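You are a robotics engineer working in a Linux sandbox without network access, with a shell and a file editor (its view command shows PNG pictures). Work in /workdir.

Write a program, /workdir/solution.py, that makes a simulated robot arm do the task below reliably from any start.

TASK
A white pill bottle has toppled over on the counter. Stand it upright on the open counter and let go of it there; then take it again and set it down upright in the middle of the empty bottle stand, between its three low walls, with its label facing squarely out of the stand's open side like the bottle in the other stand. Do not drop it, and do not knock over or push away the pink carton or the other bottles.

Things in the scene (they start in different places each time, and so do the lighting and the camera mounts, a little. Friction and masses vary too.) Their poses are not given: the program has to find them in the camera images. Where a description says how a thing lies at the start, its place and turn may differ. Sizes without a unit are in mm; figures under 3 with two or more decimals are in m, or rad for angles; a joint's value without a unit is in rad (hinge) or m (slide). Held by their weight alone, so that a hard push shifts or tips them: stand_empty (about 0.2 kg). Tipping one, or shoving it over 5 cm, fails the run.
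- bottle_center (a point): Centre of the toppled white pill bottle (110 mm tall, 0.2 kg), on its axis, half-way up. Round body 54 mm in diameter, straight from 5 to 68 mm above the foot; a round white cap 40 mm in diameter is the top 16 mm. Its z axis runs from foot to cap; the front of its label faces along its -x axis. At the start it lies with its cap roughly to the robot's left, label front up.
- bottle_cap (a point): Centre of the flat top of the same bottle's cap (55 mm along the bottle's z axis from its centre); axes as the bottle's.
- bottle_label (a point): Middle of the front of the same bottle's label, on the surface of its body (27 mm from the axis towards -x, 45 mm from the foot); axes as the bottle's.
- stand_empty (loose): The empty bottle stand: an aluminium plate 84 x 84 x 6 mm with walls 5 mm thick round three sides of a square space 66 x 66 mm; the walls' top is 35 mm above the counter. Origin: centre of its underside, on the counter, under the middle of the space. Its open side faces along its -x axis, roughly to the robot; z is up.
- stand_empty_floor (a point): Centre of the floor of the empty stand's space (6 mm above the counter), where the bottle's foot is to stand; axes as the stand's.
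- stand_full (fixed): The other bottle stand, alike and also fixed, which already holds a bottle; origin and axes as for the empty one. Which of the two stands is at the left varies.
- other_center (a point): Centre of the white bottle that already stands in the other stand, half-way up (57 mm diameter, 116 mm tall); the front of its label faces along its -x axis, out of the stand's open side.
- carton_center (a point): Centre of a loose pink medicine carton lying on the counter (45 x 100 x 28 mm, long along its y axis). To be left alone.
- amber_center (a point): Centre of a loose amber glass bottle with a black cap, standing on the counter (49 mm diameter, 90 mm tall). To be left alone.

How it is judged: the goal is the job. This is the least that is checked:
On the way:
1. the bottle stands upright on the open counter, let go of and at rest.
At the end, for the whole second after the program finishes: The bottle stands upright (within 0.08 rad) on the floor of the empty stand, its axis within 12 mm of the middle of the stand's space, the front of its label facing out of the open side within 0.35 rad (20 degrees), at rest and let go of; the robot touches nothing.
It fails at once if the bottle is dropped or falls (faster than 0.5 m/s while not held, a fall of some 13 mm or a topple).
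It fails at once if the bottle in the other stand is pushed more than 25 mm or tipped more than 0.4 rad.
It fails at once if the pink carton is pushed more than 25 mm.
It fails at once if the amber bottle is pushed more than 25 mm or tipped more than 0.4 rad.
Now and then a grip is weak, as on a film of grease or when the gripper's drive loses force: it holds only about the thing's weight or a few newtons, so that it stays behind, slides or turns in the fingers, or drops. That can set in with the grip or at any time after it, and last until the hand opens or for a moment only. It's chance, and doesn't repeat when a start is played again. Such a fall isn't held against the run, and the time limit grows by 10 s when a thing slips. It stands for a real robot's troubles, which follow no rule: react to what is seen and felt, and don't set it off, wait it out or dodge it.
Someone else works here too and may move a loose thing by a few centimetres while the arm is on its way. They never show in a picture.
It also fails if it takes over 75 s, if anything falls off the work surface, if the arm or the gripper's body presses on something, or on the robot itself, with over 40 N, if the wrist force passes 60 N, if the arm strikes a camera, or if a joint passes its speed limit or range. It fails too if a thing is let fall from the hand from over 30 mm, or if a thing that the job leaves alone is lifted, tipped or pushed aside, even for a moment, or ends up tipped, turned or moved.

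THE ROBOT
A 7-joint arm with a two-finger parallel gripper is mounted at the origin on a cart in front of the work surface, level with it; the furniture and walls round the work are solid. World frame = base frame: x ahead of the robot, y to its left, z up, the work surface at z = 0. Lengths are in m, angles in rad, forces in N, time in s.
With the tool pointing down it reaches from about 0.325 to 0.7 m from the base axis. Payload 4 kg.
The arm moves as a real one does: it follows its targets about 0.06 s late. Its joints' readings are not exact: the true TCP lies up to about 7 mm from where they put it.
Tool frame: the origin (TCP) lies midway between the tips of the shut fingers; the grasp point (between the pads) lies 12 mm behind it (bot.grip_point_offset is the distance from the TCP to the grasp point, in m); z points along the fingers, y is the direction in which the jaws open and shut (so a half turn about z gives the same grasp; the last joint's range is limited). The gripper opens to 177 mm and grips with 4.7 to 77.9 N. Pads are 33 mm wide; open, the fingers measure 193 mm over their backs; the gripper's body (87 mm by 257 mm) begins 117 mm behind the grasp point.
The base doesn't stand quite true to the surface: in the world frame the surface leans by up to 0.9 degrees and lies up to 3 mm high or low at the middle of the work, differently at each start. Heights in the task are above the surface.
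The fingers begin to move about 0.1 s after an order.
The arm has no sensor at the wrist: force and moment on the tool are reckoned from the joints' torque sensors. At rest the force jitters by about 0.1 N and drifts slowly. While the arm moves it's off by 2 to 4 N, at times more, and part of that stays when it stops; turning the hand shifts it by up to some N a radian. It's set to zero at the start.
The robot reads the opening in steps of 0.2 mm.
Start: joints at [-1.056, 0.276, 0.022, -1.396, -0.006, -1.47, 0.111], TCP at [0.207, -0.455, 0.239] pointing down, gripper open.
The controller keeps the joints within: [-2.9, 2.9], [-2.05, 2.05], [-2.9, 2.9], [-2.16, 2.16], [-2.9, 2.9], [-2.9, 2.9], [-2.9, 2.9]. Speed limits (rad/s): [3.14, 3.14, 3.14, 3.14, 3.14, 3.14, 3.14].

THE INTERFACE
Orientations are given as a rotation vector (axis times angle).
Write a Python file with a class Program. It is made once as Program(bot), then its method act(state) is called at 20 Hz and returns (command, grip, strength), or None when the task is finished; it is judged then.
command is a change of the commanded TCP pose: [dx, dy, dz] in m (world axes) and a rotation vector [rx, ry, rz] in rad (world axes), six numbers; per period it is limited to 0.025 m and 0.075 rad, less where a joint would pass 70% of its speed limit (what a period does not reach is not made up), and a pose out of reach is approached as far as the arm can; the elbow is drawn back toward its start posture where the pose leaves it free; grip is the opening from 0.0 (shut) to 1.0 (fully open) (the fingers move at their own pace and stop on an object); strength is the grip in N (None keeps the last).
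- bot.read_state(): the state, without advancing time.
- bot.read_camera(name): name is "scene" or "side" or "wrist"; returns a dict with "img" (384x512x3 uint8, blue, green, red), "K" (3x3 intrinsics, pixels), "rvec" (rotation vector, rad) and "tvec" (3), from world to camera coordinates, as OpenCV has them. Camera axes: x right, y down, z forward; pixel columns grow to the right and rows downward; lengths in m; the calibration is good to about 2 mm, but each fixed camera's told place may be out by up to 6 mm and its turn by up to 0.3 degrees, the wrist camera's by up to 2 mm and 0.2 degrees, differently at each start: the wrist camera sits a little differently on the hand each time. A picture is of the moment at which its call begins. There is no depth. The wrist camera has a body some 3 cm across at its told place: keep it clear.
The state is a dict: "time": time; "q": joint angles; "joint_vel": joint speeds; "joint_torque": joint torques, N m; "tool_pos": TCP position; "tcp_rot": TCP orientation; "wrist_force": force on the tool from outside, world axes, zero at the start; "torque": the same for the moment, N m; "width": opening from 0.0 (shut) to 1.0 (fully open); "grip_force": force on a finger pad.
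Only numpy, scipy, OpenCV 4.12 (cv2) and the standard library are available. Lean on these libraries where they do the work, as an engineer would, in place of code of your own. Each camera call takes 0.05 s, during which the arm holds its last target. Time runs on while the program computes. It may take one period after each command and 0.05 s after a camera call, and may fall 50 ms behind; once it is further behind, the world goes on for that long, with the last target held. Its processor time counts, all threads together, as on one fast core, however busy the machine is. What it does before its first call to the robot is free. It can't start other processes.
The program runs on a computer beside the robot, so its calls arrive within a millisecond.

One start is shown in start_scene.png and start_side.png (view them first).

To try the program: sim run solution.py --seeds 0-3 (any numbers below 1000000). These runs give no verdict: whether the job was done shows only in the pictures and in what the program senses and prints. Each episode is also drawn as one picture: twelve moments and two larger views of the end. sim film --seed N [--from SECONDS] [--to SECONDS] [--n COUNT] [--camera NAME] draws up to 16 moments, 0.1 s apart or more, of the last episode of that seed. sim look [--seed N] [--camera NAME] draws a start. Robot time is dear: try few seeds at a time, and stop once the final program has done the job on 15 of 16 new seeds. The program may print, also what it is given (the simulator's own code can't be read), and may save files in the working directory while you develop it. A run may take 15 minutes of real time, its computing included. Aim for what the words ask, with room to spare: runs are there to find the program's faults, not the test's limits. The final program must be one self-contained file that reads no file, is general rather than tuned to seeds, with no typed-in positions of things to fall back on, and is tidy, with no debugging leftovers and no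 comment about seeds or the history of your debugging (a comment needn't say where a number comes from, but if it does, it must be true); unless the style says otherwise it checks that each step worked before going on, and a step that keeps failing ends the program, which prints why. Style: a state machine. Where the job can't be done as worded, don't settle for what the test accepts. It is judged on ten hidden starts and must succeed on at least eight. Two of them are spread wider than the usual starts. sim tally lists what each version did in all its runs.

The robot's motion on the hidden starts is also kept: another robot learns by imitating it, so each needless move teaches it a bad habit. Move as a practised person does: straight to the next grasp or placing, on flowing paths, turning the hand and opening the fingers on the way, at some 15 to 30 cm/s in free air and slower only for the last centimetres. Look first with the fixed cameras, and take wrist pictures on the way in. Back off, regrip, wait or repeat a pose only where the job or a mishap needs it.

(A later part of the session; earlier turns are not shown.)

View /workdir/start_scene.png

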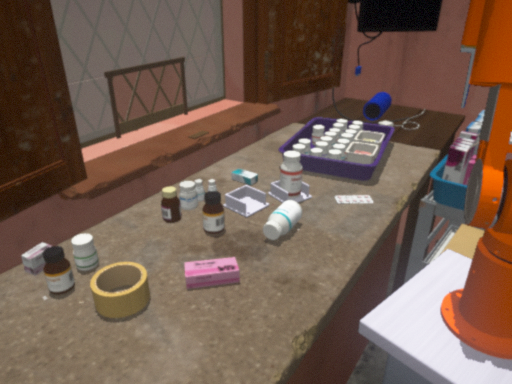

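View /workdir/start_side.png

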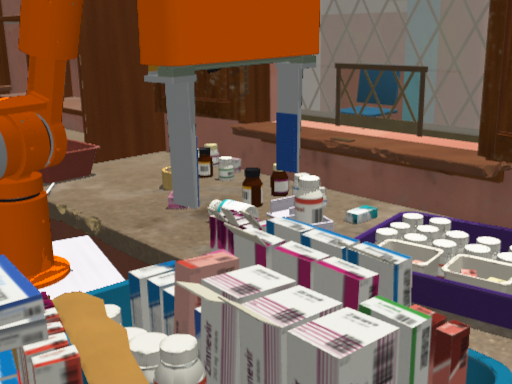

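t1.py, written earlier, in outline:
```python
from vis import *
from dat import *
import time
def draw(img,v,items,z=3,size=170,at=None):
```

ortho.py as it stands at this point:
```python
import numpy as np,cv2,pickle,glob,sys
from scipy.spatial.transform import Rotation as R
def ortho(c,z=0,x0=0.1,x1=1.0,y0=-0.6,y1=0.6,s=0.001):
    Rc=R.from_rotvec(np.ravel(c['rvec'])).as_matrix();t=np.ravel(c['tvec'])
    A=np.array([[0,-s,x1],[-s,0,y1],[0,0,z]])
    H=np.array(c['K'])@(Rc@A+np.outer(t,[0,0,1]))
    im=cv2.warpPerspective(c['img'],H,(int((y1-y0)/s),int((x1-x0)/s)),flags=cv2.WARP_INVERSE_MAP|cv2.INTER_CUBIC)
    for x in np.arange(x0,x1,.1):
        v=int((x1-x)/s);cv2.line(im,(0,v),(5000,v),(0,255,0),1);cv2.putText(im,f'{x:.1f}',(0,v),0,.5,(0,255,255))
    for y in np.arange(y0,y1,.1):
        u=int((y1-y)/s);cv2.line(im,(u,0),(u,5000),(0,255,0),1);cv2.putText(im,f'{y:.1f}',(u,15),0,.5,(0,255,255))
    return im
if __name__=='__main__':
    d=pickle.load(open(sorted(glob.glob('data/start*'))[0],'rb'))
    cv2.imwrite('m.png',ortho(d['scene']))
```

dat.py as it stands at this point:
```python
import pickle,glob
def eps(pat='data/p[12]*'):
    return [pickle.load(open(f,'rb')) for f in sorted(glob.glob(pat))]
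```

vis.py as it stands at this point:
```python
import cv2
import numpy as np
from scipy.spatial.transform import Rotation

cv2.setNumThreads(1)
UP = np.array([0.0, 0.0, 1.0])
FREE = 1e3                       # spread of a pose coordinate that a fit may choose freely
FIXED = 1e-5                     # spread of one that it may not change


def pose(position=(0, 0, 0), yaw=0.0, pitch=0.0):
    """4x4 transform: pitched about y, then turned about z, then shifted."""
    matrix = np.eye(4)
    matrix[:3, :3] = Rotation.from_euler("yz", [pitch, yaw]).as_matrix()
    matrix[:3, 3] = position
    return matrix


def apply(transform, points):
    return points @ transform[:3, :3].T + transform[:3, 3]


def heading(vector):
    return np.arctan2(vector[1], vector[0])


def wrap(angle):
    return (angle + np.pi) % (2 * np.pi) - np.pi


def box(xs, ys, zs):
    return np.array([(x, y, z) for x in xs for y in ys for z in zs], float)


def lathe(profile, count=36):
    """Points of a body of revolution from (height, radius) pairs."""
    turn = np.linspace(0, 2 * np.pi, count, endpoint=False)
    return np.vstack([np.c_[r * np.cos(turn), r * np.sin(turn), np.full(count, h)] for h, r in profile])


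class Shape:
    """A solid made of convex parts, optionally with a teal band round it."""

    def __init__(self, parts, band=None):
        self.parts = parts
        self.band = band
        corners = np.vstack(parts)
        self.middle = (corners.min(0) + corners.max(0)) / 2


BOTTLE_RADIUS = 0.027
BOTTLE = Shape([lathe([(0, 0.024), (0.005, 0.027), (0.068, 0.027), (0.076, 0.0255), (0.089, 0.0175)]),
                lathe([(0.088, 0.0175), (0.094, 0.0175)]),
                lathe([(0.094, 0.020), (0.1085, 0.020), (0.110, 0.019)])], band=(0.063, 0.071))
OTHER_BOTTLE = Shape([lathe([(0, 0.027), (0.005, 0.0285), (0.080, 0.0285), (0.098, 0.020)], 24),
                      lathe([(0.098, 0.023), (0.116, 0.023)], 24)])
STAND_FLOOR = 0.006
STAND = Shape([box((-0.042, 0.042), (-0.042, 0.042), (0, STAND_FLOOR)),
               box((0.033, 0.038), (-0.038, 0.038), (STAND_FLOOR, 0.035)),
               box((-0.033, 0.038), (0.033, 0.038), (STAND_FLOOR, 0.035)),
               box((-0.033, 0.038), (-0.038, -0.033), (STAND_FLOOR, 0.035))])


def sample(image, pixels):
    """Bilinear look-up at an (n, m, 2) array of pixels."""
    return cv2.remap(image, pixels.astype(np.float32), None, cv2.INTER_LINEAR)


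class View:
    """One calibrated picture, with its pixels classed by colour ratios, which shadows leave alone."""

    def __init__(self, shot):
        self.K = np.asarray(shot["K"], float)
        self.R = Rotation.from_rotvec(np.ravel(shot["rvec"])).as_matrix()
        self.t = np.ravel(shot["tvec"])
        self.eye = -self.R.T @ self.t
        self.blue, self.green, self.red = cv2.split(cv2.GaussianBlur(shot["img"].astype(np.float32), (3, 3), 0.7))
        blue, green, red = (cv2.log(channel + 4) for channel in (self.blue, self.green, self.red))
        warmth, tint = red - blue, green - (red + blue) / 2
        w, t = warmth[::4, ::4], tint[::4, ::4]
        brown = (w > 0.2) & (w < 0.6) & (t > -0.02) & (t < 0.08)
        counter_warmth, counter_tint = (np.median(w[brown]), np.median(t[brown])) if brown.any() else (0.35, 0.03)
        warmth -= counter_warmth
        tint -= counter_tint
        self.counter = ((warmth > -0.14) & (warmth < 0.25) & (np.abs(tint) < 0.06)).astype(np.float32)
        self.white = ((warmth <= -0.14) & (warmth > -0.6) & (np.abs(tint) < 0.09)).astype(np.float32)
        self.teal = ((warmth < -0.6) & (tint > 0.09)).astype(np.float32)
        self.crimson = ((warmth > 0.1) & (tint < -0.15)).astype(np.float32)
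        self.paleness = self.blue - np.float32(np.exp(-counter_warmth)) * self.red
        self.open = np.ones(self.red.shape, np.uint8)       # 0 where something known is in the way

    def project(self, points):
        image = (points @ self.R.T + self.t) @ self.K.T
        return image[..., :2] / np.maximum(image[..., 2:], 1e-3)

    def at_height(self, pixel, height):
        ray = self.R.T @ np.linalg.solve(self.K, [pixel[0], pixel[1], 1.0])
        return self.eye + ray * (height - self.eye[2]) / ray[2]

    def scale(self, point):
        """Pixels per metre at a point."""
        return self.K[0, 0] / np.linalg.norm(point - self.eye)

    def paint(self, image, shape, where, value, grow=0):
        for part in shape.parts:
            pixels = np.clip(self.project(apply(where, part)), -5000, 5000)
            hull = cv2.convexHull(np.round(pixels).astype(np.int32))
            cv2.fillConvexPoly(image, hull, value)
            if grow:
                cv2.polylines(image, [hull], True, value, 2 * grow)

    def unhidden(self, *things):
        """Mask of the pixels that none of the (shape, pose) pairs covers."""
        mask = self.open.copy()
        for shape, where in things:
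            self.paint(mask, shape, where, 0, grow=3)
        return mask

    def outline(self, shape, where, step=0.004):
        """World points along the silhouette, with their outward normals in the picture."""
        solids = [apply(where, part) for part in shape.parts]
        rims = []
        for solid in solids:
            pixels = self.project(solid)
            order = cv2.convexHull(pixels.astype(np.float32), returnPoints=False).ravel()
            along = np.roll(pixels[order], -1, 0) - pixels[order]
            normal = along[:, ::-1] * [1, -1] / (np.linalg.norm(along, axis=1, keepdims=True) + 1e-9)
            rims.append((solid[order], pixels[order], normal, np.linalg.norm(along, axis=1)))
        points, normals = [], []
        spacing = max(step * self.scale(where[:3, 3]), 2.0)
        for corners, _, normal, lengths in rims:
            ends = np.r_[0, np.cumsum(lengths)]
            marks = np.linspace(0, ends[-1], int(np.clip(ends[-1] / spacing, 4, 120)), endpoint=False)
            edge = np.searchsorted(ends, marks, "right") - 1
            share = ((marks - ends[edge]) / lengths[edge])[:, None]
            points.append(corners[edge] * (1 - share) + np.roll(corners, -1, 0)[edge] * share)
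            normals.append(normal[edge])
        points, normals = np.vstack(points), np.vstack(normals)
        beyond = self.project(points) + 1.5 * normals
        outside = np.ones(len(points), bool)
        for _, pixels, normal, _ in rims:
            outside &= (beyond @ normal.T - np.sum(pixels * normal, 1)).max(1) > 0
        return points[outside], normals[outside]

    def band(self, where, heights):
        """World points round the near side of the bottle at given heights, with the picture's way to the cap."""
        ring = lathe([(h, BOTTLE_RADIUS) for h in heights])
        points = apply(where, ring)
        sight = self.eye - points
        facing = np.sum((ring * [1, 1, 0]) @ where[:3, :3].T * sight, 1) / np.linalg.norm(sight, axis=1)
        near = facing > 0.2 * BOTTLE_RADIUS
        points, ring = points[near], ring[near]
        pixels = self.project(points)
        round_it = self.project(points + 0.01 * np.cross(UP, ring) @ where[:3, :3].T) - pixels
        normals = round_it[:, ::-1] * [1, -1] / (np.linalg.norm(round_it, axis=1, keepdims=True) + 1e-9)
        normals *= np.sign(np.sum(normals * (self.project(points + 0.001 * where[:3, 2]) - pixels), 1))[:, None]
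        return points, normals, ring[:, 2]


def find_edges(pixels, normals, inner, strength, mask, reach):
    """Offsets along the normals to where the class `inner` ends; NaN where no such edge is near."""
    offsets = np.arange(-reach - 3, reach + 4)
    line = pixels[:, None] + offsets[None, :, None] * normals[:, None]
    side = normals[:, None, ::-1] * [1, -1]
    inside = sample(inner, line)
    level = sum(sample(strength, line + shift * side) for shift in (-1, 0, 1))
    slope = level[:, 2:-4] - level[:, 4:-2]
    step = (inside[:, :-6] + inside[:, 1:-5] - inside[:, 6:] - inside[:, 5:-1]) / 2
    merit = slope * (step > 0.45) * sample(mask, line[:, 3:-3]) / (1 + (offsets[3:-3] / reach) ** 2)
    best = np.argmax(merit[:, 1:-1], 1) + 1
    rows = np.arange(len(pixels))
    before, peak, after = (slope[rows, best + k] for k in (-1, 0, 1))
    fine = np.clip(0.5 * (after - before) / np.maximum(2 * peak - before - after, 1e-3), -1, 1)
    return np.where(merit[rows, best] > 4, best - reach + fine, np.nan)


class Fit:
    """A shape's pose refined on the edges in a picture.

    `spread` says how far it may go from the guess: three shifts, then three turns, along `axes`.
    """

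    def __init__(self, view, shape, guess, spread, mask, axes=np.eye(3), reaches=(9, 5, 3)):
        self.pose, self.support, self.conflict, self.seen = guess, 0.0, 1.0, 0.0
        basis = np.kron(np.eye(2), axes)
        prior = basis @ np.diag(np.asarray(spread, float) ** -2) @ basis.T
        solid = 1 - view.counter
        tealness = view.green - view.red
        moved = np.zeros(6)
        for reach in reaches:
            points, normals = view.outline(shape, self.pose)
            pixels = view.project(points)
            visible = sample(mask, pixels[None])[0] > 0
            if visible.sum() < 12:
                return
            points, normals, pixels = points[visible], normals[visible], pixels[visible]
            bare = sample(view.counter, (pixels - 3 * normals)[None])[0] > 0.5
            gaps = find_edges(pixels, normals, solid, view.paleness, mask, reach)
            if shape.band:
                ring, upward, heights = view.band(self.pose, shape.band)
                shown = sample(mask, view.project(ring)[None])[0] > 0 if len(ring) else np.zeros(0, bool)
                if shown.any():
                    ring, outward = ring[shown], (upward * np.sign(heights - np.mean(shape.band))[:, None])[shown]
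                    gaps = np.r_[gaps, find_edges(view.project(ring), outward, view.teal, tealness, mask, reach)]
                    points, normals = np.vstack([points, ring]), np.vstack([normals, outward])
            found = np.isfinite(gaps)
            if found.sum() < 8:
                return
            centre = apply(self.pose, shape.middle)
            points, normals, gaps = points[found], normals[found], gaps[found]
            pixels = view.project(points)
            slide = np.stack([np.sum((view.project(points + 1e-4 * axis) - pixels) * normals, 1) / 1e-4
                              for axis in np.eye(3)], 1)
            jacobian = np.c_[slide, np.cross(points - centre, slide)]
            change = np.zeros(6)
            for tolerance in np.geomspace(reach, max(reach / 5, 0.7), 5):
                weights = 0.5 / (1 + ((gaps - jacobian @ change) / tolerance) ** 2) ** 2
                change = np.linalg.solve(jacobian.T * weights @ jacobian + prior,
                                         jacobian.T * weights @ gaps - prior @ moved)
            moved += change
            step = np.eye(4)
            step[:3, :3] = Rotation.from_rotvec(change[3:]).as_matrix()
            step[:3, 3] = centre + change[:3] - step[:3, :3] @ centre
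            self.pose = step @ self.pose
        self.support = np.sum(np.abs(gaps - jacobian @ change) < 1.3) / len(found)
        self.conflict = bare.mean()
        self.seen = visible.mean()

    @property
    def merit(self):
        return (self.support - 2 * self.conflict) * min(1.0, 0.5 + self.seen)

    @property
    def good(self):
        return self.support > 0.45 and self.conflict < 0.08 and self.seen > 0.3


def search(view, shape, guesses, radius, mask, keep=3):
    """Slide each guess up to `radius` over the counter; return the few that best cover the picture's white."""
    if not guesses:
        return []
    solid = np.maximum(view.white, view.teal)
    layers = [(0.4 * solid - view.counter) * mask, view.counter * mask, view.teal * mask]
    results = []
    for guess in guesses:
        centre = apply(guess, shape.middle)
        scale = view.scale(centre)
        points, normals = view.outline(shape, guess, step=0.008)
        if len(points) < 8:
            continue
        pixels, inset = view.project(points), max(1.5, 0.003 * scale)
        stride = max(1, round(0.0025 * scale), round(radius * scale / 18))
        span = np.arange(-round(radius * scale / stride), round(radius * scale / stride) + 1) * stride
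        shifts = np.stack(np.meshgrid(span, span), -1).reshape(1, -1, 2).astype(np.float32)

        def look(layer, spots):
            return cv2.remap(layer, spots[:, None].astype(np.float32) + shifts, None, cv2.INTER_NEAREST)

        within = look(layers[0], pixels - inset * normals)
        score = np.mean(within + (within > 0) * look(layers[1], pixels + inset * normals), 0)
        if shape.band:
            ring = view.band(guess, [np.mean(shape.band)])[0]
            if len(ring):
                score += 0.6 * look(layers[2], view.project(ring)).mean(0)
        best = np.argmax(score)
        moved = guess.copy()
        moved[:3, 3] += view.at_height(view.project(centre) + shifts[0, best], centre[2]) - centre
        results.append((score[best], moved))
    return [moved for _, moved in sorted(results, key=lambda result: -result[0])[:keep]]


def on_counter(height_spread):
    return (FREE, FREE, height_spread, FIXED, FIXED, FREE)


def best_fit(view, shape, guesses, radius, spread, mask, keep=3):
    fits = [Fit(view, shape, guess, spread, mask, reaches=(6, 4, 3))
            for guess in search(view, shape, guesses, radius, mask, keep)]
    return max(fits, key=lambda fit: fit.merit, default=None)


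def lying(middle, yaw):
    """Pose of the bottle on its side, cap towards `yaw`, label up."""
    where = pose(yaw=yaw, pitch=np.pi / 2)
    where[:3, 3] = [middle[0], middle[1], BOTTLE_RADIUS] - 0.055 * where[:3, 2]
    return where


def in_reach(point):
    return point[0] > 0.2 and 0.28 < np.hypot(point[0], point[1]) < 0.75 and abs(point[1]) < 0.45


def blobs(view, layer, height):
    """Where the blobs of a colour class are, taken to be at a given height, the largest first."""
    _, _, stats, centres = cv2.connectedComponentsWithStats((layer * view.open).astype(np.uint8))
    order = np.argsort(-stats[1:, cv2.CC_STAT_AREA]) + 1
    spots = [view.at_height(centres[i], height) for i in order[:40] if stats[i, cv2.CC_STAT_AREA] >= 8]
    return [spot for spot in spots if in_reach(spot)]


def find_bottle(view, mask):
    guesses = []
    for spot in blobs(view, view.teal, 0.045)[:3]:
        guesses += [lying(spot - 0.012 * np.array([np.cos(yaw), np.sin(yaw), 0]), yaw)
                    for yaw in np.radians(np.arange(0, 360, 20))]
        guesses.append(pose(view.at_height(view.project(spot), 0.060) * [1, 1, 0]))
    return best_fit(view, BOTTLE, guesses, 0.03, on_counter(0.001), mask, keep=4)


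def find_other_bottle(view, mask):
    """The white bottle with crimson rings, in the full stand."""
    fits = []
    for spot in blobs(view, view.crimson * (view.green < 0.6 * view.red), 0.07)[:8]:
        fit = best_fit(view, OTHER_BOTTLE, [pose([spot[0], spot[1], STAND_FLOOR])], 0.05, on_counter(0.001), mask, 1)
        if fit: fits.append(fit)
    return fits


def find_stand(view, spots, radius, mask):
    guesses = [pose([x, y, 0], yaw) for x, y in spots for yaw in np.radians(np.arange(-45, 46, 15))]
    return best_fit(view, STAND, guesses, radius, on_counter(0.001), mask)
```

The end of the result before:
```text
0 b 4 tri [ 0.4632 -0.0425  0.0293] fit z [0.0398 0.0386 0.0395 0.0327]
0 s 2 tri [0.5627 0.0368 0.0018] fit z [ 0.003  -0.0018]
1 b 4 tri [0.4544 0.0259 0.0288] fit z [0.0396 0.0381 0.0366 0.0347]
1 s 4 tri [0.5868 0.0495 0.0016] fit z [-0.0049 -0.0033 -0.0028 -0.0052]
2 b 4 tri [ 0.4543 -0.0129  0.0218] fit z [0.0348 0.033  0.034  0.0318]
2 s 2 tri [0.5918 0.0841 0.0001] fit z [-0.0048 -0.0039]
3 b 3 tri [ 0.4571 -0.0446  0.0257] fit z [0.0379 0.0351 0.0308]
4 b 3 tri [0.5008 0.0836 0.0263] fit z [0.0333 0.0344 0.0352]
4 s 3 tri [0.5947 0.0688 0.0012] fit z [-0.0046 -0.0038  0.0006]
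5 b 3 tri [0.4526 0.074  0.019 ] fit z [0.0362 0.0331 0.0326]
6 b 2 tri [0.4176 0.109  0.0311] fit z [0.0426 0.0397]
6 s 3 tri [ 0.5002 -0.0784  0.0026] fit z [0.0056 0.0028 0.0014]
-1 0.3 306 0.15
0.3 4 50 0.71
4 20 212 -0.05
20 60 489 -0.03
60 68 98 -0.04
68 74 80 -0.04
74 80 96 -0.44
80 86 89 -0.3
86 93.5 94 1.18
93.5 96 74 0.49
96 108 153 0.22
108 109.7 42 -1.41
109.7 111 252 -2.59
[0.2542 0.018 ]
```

```bash
cd /workdir; python3 - <<'E'
s=open('vis.py').read()
a=s.index("BOTTLE_RADIUS =");b=s.index("OTHER_BOTTLE =")
s=s[:a]+'''BOTTLE_RADIUS = 0.027
LABEL_RADIUS = 0.0276            # the body as it shows in pictures
BOTTLE = Shape([lathe([(0, 0.0250), (0.003, 0.0272), (0.008, LABEL_RADIUS), (0.073, LABEL_RADIUS),
                       (0.079, 0.0250), (0.091, 0.0180)]),
                lathe([(0.090, 0.0180), (0.093, 0.0206), (0.1085, 0.0206), (0.110, 0.0195)])], band=(0.0648, 0.0728))
'''+s[b:]
s=s.replace("(h, BOTTLE_RADIUS) for h","(h, LABEL_RADIUS) for h")
open('vis.py','w').write(s)
E
python3 t3.py; cat > t4.py <<'E'
from t1 import *
rows=[]
for log,pics in eps():
    im=pics[0][1]['img'];v=View(pics[0][1]);c=v.project(np.array([.52,0,.04])).astype(int)
    L=[cv2.log(x+4) for x in(v.blue,v.green,v.red)];w=L[2]-L[0];t=L[1]-(L[2]+L[0])/2
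    o=im//2;o[(v.green>1.15*v.red)&(v.green>.93*v.blue)]=(255,255,0);o[(v.red>1.35*v.green)&(v.blue>.85*v.green)&(v.blue<1.1*v.green)]=(0,0,255)
    rows.append(o[60:340,60:500])
rows.append(rows[0]*0)
cv2.imwrite('m.png',np.vstack([np.hstack(rows[:4]),np.hstack(rows[4:])]))
E
python3 t4.py
```

View /workdir/m.png

```text
0 b 4 tri [ 0.4629 -0.0438  0.0294] fit z [0.03   0.0299 0.0306 0.0274]
0 s 2 tri [0.5627 0.0368 0.0018] fit z [ 0.003  -0.0018]
1 b 4 tri [0.4549 0.0245 0.0291] fit z [0.0291 0.0287 0.0277 0.0283]
1 s 4 tri [0.5868 0.0495 0.0016] fit z [-0.0049 -0.0033 -0.0028 -0.0052]
2 b 4 tri [ 0.4542 -0.0143  0.0217] fit z [0.0249 0.0247 0.0253 0.0244]
2 s 2 tri [0.5918 0.0841 0.0001] fit z [-0.0048 -0.0039]
3 b 4 tri [ 0.4569 -0.046   0.0261] fit z [0.0281 0.0282 0.0263 0.026 ]
4 b 3 tri [0.501  0.0822 0.0264] fit z [0.0262 0.0264 0.0272]
4 s 3 tri [0.5947 0.0688 0.0012] fit z [-0.0046 -0.0038  0.0006]
5 b 3 tri [0.4524 0.0726 0.0194] fit z [0.0261 0.0252 0.0246]
6 b 2 tri [0.4181 0.1076 0.0314] fit z [0.0323 0.0314]
6 s 3 tri [ 0.5002 -0.0784  0.0026] fit z [0.0056 0.0028 0.0014]
-1 0.3 322 0.04
0.3 4 79 -0.02
4 20 203 -0.01
20 60 512 0.01
60 68 100 -0.02
68 74 88 -0.28
74 80 89 -0.16
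80 86 93 -0.14
86 93.5 110 -0.21
93.5 96 30 -0.15
96 108 160 0.13
108 109.7 46 -0.12
109.7 111 268 0.06
[ 0.0182 -0.0051]
```

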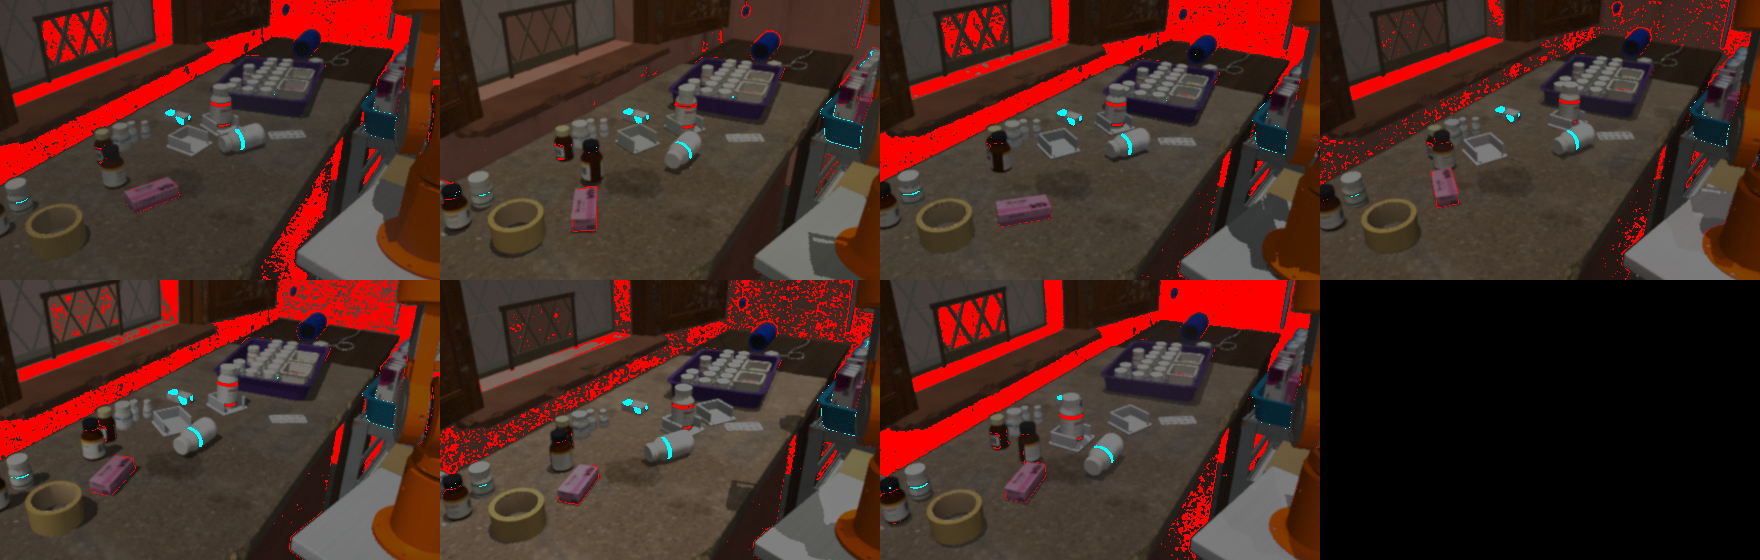

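```bash
cd /workdir; cat > t5.py <<'E'
from t1 import *
E=eps()
def unwrap(v,img,T,r,h1,res=.0004):
    A,H=np.meshgrid(np.radians(np.arange(-100,100,.5)),np.arange(h1,0,-res))
    P=np.stack([-r*np.cos(A),-r*np.sin(A),H],-1);o=sample(img,v.project(apply(T,P)))
    o=np.clip(o*(230/np.percentile(o,90)),0,255).astype(np.uint8);o[:,200,2]=255;o[:,200,:2]=0
    for h in np.arange(0.01,h1,.01):o[int((h1-h)/res),:10]=(0,255,0)
    return o
t=[];u=[]
for e,k,o in[(2,1,(.592,-.12)),(1,1,(.565,-.105)),(4,1,(.575,-.105)),(6,1,(.545,.085))]:
    c=[p for p in E[e][1] if p[0]=='wrist'][k][1];v=View(c)
    m=v.unhidden((OTHER_BOTTLE,pose([*o,.006])));f=find_stand(v,[o],.03,m);rep('s',f)
    t.append(unwrap(v,c['img'],f.pose@pose([0,0,.006]),.029,.1))
    u.append(draw(c['img'],v,[(OTHER_BOTTLE,f.pose@pose([0,0,.006])),(STAND,f.pose)],z=2,size=200))
b=[]
for e,k,o,y in[(0,1,(.463,-.044),76),(1,3,(.455,.025),108),(2,3,(.454,-.014),85),(4,2,(.5,.082),102)]:
    c=[p for p in E[e][1] if p[0]=='wrist'][k][1];v=View(c)
    f=best_fit(v,BOTTLE,[lying(o,np.radians(y))],.03,on_counter(.004),v.open);b.append(unwrap(v,c['img'],f.pose,.0276,.1))
cv2.imwrite('m.png',np.vstack([np.hstack(t),np.hstack(u),np.hstack(b)]))
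E
python3 t5.py
```

View /workdir/m.png

```text
s [ 0.5938 -0.12   -0.0002] -11.7 sup 0.97 con 0.01 seen 0.70
s [ 0.5679 -0.1052 -0.0002] -7.4 sup 0.97 con 0.00 seen 0.71
s [ 0.5821 -0.1151 -0.0002] -7.8 sup 0.92 con 0.01 seen 0.71
s [0.5444 0.0878 0.0003] 16.5 sup 0.96 con 0.00 seen 0.69
```

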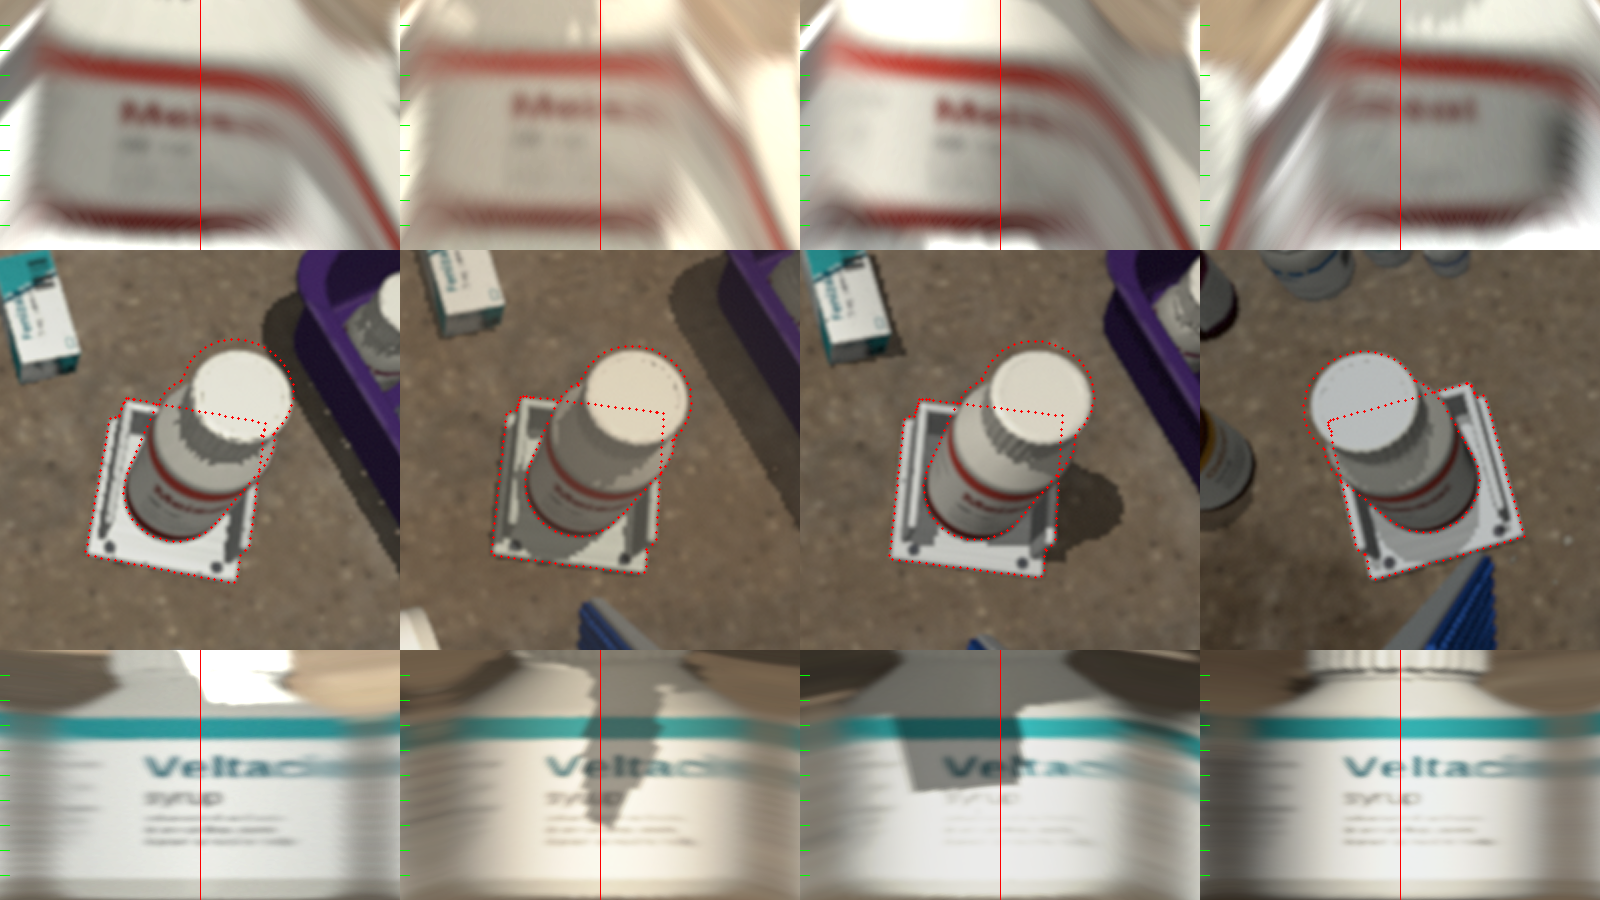

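```bash
cd /workdir; cat > t6.py <<'E'
from t1 import *
from ortho import ortho
import pickle,glob
d=pickle.load(open(sorted(glob.glob('data/start*'))[1],'rb'))
rows=[]
for z in(0.0,0.06,0.12):
    rows.append(np.hstack([ortho(d[n],z,.0,.5,-.7,-.1,.001) for n in('wrist','scene','side')]))
cv2.imwrite('m.png',np.vstack(rows))
E
python3 t6.py
```

View /workdir/m.png

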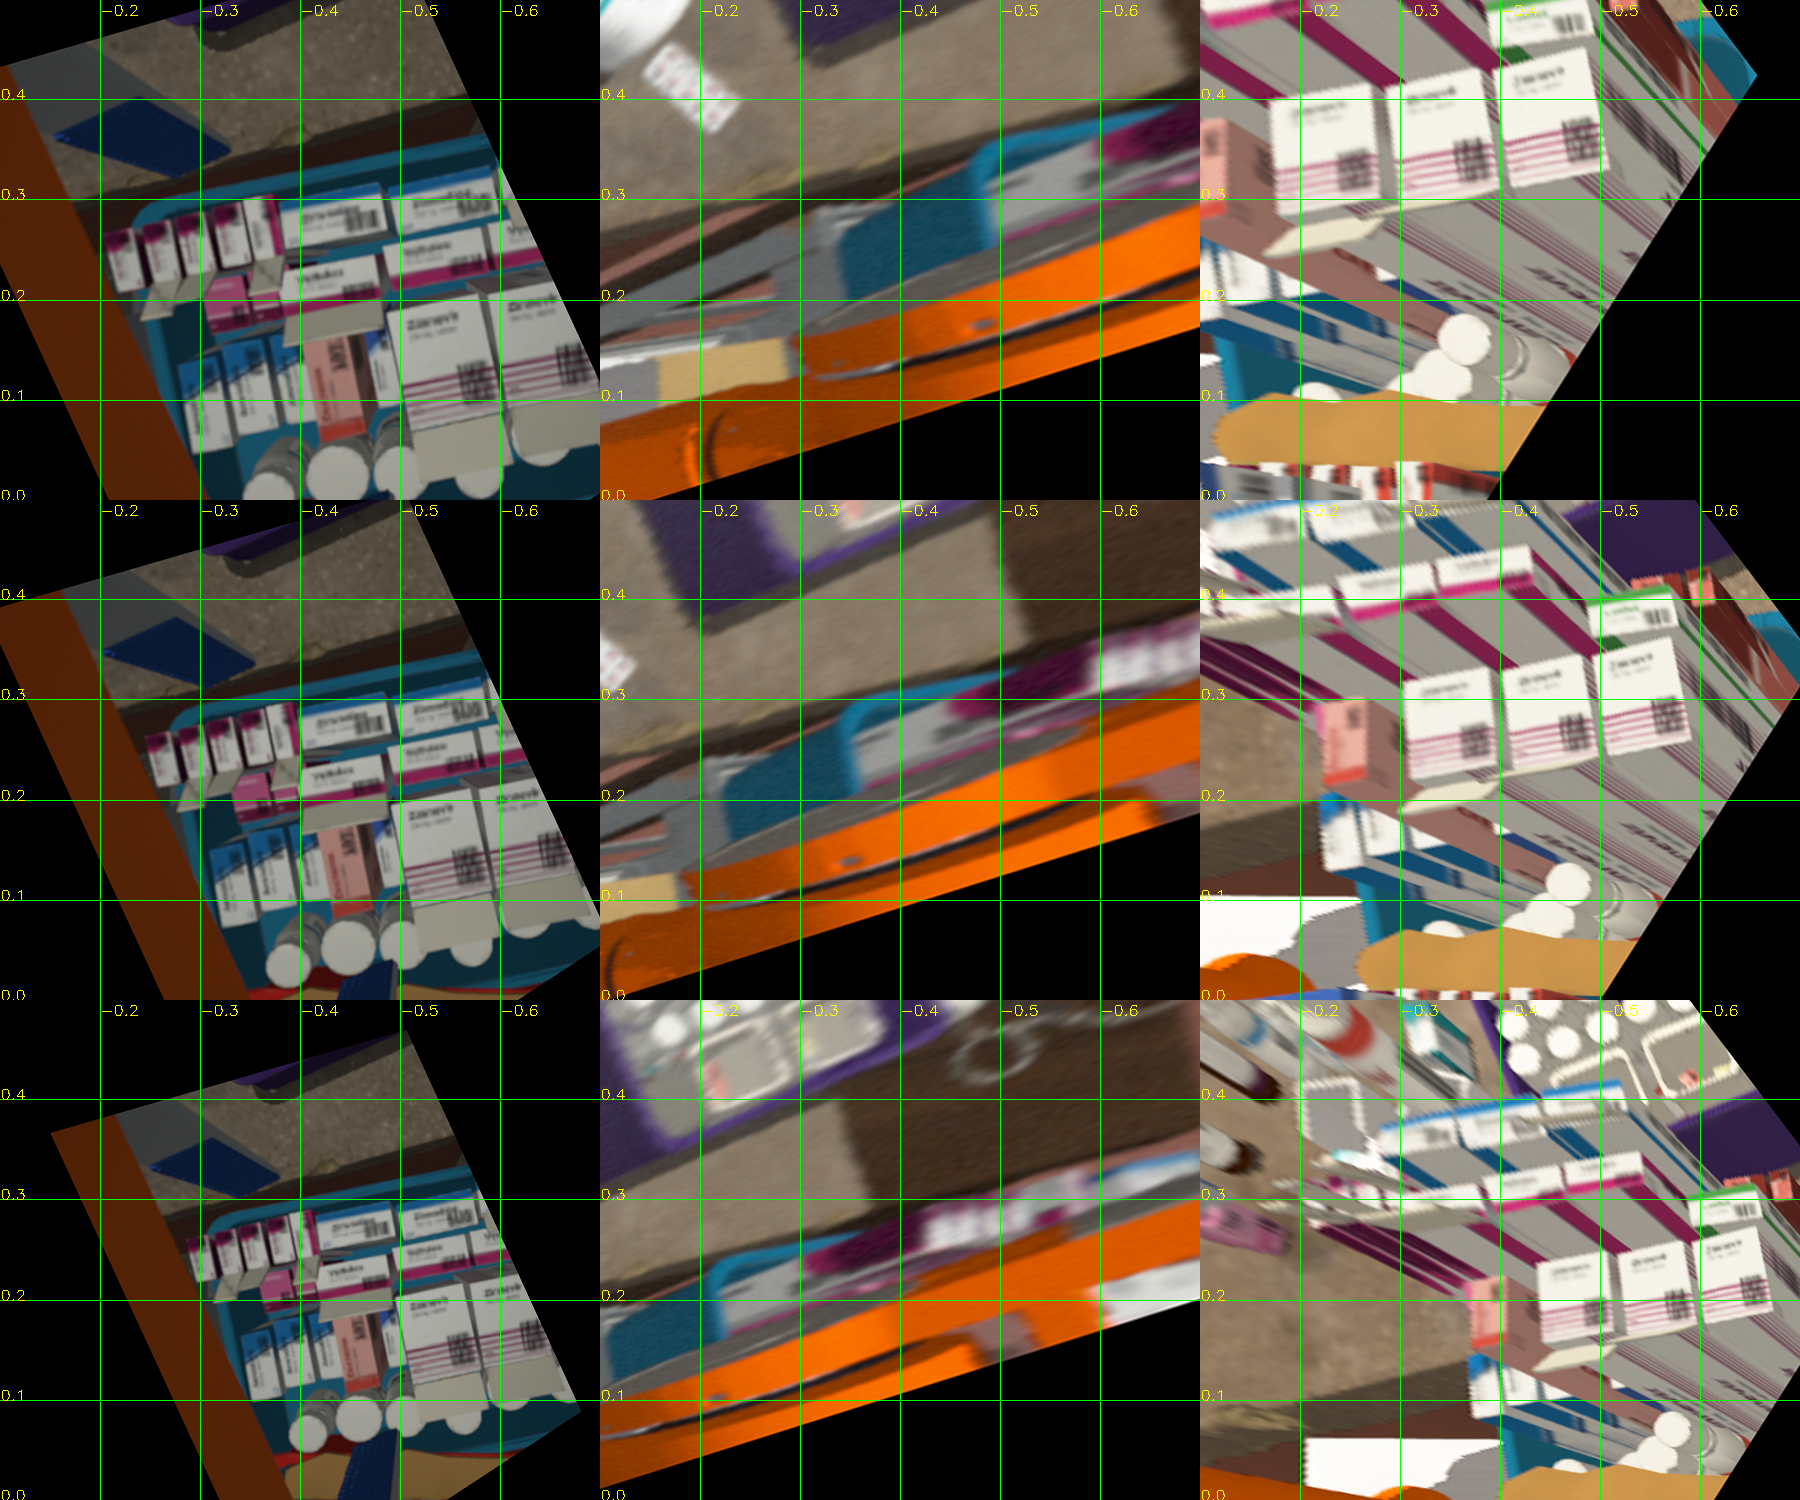

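```bash
cd /workdir; python3 -c "
from dat import *
import numpy as np
from scipy.spatial.transform import Rotation as R
np.set_printoptions(precision=2,suppress=True,linewidth=200)
for log,pics in eps()[:2]:
  for i in list(range(0,6))+list(range(36,52))+list(range(len(log)-6,len(log))):
    st,p,r=log[i];print(round(st['time'],2),(st['tool_pos']-p)*1e3,(R.from_rotvec(st['tcp_rot'])*R.from_rotvec(r).inv()).as_rotvec()*1e3,st['wrist_force'],round(st['width'],3))
  print([round(l[0]['width'],3) for l in log[:12]])
  for n,c,st in pics:
    if n=='wrist':
      Rc=R.from_rotvec(np.ravel(c['rvec'])).as_matrix();print(R.from_rotvec(st['tcp_rot']).inv().apply(-Rc.T@c['tvec']-st['tool_pos'])*1e3)
"
```

```text
0.0 [0. 0. 0.] [0. 0. 0.] [0. 0. 0.] 1.0
0.15 [-0.37 -0.6  -0.15] [0.24 0.07 0.55] [-0.52 -0.35 -1.16] 1.0
0.2 [-1.48 -2.47 -0.11] [ 0.04 -0.01  0.4 ] [-1.45 -0.89 -1.37] 1.0
0.25 [-3.67 -4.49 -0.04] [ 0.3   0.19 -2.18] [-0.51 -1.28 -2.08] 1.0
0.3 [-6.51 -6.18  0.42] [-0.29  1.7  -5.59] [-3.17 -3.14 -0.33] 1.0
0.35 [-7.97 -7.67  1.06] [-1.76  1.85 -7.01] [-2.   -0.7  -0.34] 1.0
1.9 [-6.7  -5.25  2.57] [-5.35  0.22 -2.62] [ 1.03 -0.98 -1.5 ] 1.0
1.95 [-6.1  -4.14  2.6 ] [-5.28  0.27 -3.3 ] [ 1.34  2.22 -2.34] 1.0
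2.0 [-5.46 -3.03  2.68] [-5.32  0.39 -3.64] [-0.47  1.24 -3.52] 1.0
2.05 [-4.52 -1.69  2.87] [-5.65  0.65 -2.64] [ 1.35  0.1  -2.11] 1.0
2.1 [-3.28  0.01  3.08] [-5.37  0.42 -1.63] [-0.57  0.9  -2.87] 1.0
2.15 [-2.75  0.35  3.26] [-5.74  0.61 -2.21] [-0.37  1.39 -3.76] 1.0
2.2 [-2.79 -0.32  3.34] [-6.29  1.03 -3.6 ] [-0.52  1.43 -2.59] 1.0
2.25 [-2.85 -0.95  3.39] [-6.57  1.22 -5.22] [-1.6   0.78 -2.09] 1.0
2.3 [-2.85 -1.38  3.44] [-6.72  1.32 -5.92] [-2.16  1.82 -1.89] 1.0
2.5 [-3.02 -2.7   4.19] [-6.92  1.56 -4.53] [-0.71  0.43 -3.05] 1.0
2.55 [-3.77 -4.42  5.92] [-6.92  2.46 -1.28] [-0.28  0.1  -1.86] 1.0
2.6 [-4.25 -6.97  8.29] [-7.    2.14  0.83] [ 0.42  0.18 -0.86] 0.976
2.65 [ -4.58 -10.19   9.55] [-7.39  0.22  0.86] [ 0.7  -0.4  -1.22] 0.93
2.7 [ -5.53 -12.03  10.43] [-8.22  1.79 -2.26] [-0.47 -1.35 -2.37] 0.877
2.75 [ -6.07 -12.13  11.13] [-7.44  3.12 -1.4 ] [-0.11 -0.75 -0.04] 0.823
2.8 [ -6.17 -12.62  11.72] [-6.99  3.17 -0.25] [ 0.58 -1.83 -1.51] 0.766
10.75 [-1.45 -5.93  3.84] [-8.9  -2.09 -8.51] [-5.28 -4.35 -4.08] 0.3
10.8 [-1.77 -5.1   3.83] [-2.93 -1.94 -8.36] [-4.37 -4.37 -3.75] 0.3
10.85 [-2.   -4.37  3.85] [ 1.17 -1.84 -7.89] [-4.64 -3.55 -2.67] 0.3
10.9 [-2.1  -3.75  3.94] [ 2.86 -1.83 -7.01] [-4.19 -3.58 -3.49] 0.3
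10.95 [-2.24 -3.06  3.91] [ 4.25 -1.57 -5.68] [-3.76 -3.81 -5.3 ] 0.3
11.0 [-2.39 -2.3   3.93] [ 5.54 -1.42 -4.16] [-3.45 -3.88 -5.73] 0.3
[1.0, 1.0, 1.0, 1.0, 1.0, 1.0, 1.0, 1.0, 1.0, 1.0, 1.0, 1.0]
[  73.31   -7.46 -224.4 ]
[  73.3    -7.46 -224.38]
[  73.31   -7.47 -224.38]
[  73.31   -7.45 -224.4 ]
[  73.31   -7.45 -224.39]
0.0 [0. 0. 0.] [0. 0. 0.] [0. 0. 0.] 1.0
0.15 [-0.59 -0.84 -0.12] [ 0.62  0.56 -2.51] [-0.61 -0.01 -0.82] 1.0
0.2 [-1.93 -3.08  0.06] [ 1.07  1.57 -8.7 ] [ 0.22 -1.66 -1.27] 1.0
0.25 [-3.62 -4.98  0.2 ] [  1.66   2.96 -15.37] [-1.22 -0.16 -1.19] 0.976
0.3 [-5.28 -6.91  0.79] [  1.02   3.82 -21.55] [ 0.3   1.06 -0.14] 0.93
0.35 [-6.49 -8.58  1.51] [  0.06   4.43 -25.87] [ 1.53  0.12 -1.21] 0.877
1.9 [-2.83  0.86  2.6 ] [-2.68 -1.76  2.61] [1.16 2.09 0.11] 0.5
1.95 [-3.26  0.18  2.15] [-2.71 -0.93  1.32] [1.29 3.48 0.74] 0.5
2.0 [-3.2  -0.55  2.21] [-2.77 -1.37 -0.16] [1.46 3.9  2.08] 0.5
2.1 [-3.14 -3.23  3.37] [-2.67 -0.32 -5.82] [ 0.73  3.68 -1.53] 0.5
2.15 [-2.75 -7.41  5.67] [ -2.24   2.7  -14.68] [0.86 4.36 0.01] 0.5
2.2 [ -2.84 -10.97   7.04] [ -2.85   7.72 -20.97] [ 2.23  0.39 -0.48] 0.5
2.25 [ -3.29 -12.5    7.93] [ -3.37  13.12 -23.32] [2.7  5.08 0.68] 0.5
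2.3 [ -3.78 -13.66   8.64] [ -3.09  17.04 -25.86] [0.32 2.95 0.9 ] 0.5
2.35 [ -4.12 -14.23   9.14] [ -2.58  19.69 -27.24] [ 2.61  3.43 -0.41] 0.5
2.4 [ -4.32 -14.48   9.44] [ -2.16  21.12 -27.8 ] [1.39 3.68 0.18] 0.5
2.45 [ -4.45 -14.6    9.51] [ -2.13  21.42 -27.23] [ 1.25  3.06 -0.65] 0.5
2.5 [ -4.46 -14.24   9.33] [ -1.83  20.63 -26.52] [-0.65  3.58 -1.02] 0.5
2.55 [ -4.23 -12.69   8.82] [ -0.56  18.81 -24.48] [1.4  3.72 0.63] 0.5
2.6 [ -3.72 -10.2    8.06] [  0.84  15.98 -20.9 ] [-0.17  4.51 -0.99] 0.5
2.65 [-2.92 -7.28  7.11] [  0.4   12.18 -14.82] [0.48 3.26 0.56] 0.5
2.7 [-1.8  -3.37  5.98] [-0.53  7.11 -6.19] [-0.49  6.9  -0.55] 0.5
5.0 [ 0.56 -0.89  3.44] [ 14.73  -3.8  -26.47] [-3.04  5.36 -0.94] 0.5
5.05 [0.33 0.07 3.22] [ 11.28  -1.92 -10.72] [-2.28  8.02 -0.74] 0.5
5.1 [0.07 0.43 3.09] [ 8.78 -0.96 -0.63] [-1.06  7.77 -0.57] 0.5
5.15 [-0.06  0.01  3.19] [ 7.65 -1.06  1.15] [-0.81  7.77  0.59] 0.5
5.2 [-0.23 -0.51  3.33] [ 6.92 -1.39  1.14] [-0.9   7.91  0.47] 0.5
5.25 [-0.42 -1.03  3.44] [ 6.15 -1.64  0.97] [-1.34  8.68 -0.14] 0.5
[1.0, 1.0, 1.0, 0.976, 0.93, 0.877, 0.823, 0.766, 0.71, 0.654, 0.598, 0.542]
[  73.32   -7.46 -224.4 ]
[  73.29   -7.45 -224.37]
[  73.31   -7.45 -224.41]
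[  73.31   -7.47 -224.38]
```

```bash
cd /workdir; cat > t7.py <<'E'
from t1 import *
pics=eps()[0][1];t=[]
for i,(n,c,st) in enumerate(pics):
    if i<2:continue
    if (n,round(st['time'])) in [('scene',4),('scene',6),('scene',9),('side',4),('side',11),('side',2),('scene',11),('wrist',11),('wrist',4)]:
        v=View(c);T=np.eye(4);T[:3,:3]=Rotation.from_rotvec(st['tcp_rot']).as_matrix();T[:3,3]=st['tool_pos']-.0115*T[:3,2];w=st['width']*.177/2
        z=1 if n=='wrist' else 2.5 if n=='scene' else 1.3
        cc=v.project(apply(T,np.array([0,0,-.15]))) if n!='wrist' else np.array([256,192]);o0=cc-256/z
        im=cv2.warpAffine(c['img'],np.array([[z,0,-o0[0]*z],[0,z,-o0[1]*z]]),(512,512),flags=cv2.INTER_CUBIC)
        for B in [box((-.0435,.0435),(-.1285,.1285),(-.2,-.117)),box((-.0165,.0165),(w,w+.008),(-.117,.0115)),box((-.0165,.0165),(-w,-w-.008),(-.117,.0115))]:
            p=((v.project(apply(T,B))-o0)*z).astype(int)
            for a in range(8):
                for b in(1,2,4):
                    if not a&b:cv2.line(im,tuple(p[a].tolist()),tuple(p[a|b].tolist()),(0,255,0),1)
        t.append(im)
print(len(t));t+=[t[0]*0]*9
cv2.imwrite('m.png',np.vstack([np.hstack(t[:3]),np.hstack(t[3:6]),np.hstack(t[6:9])]))
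E
python3 t7.py
```

View /workdir/m.png

```text
9
```

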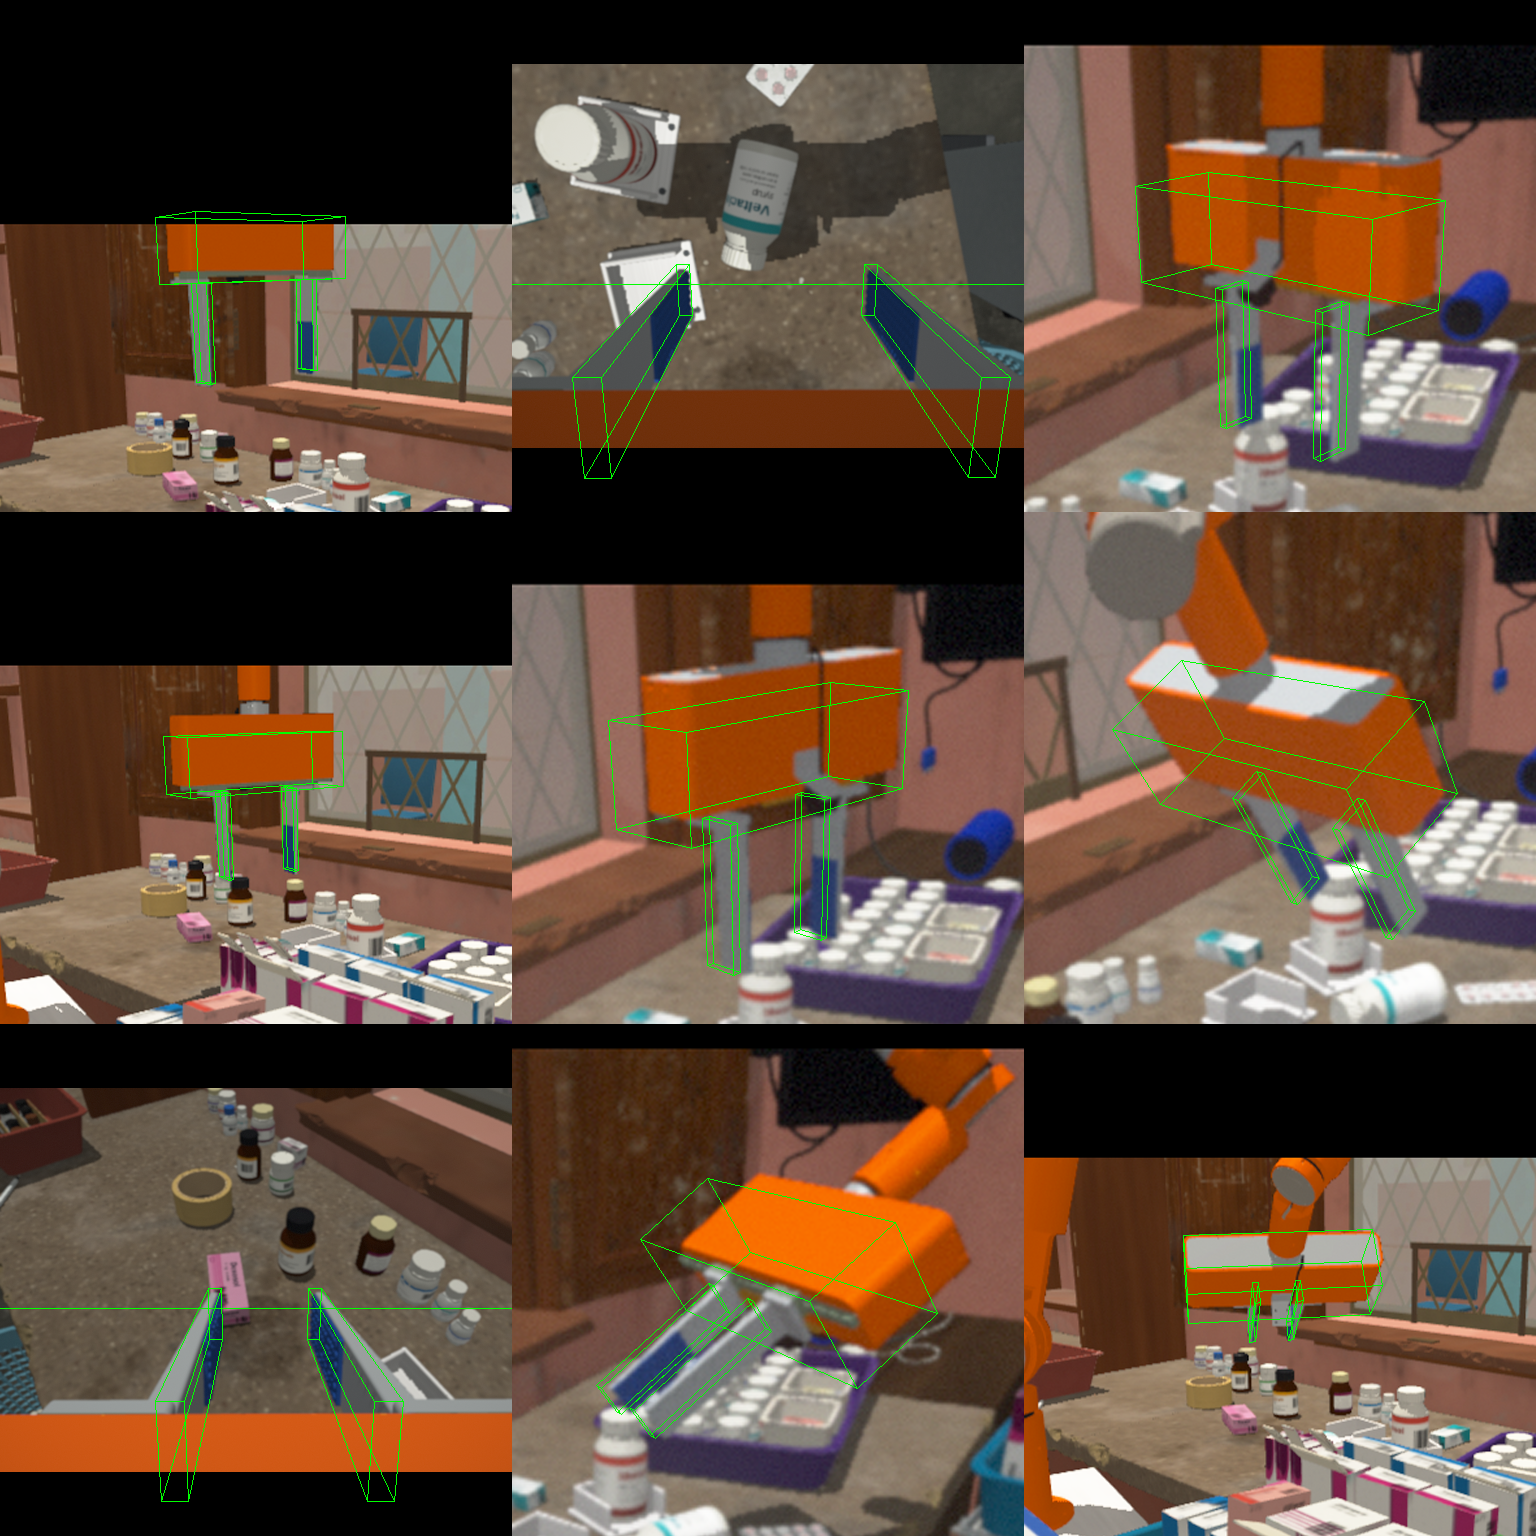

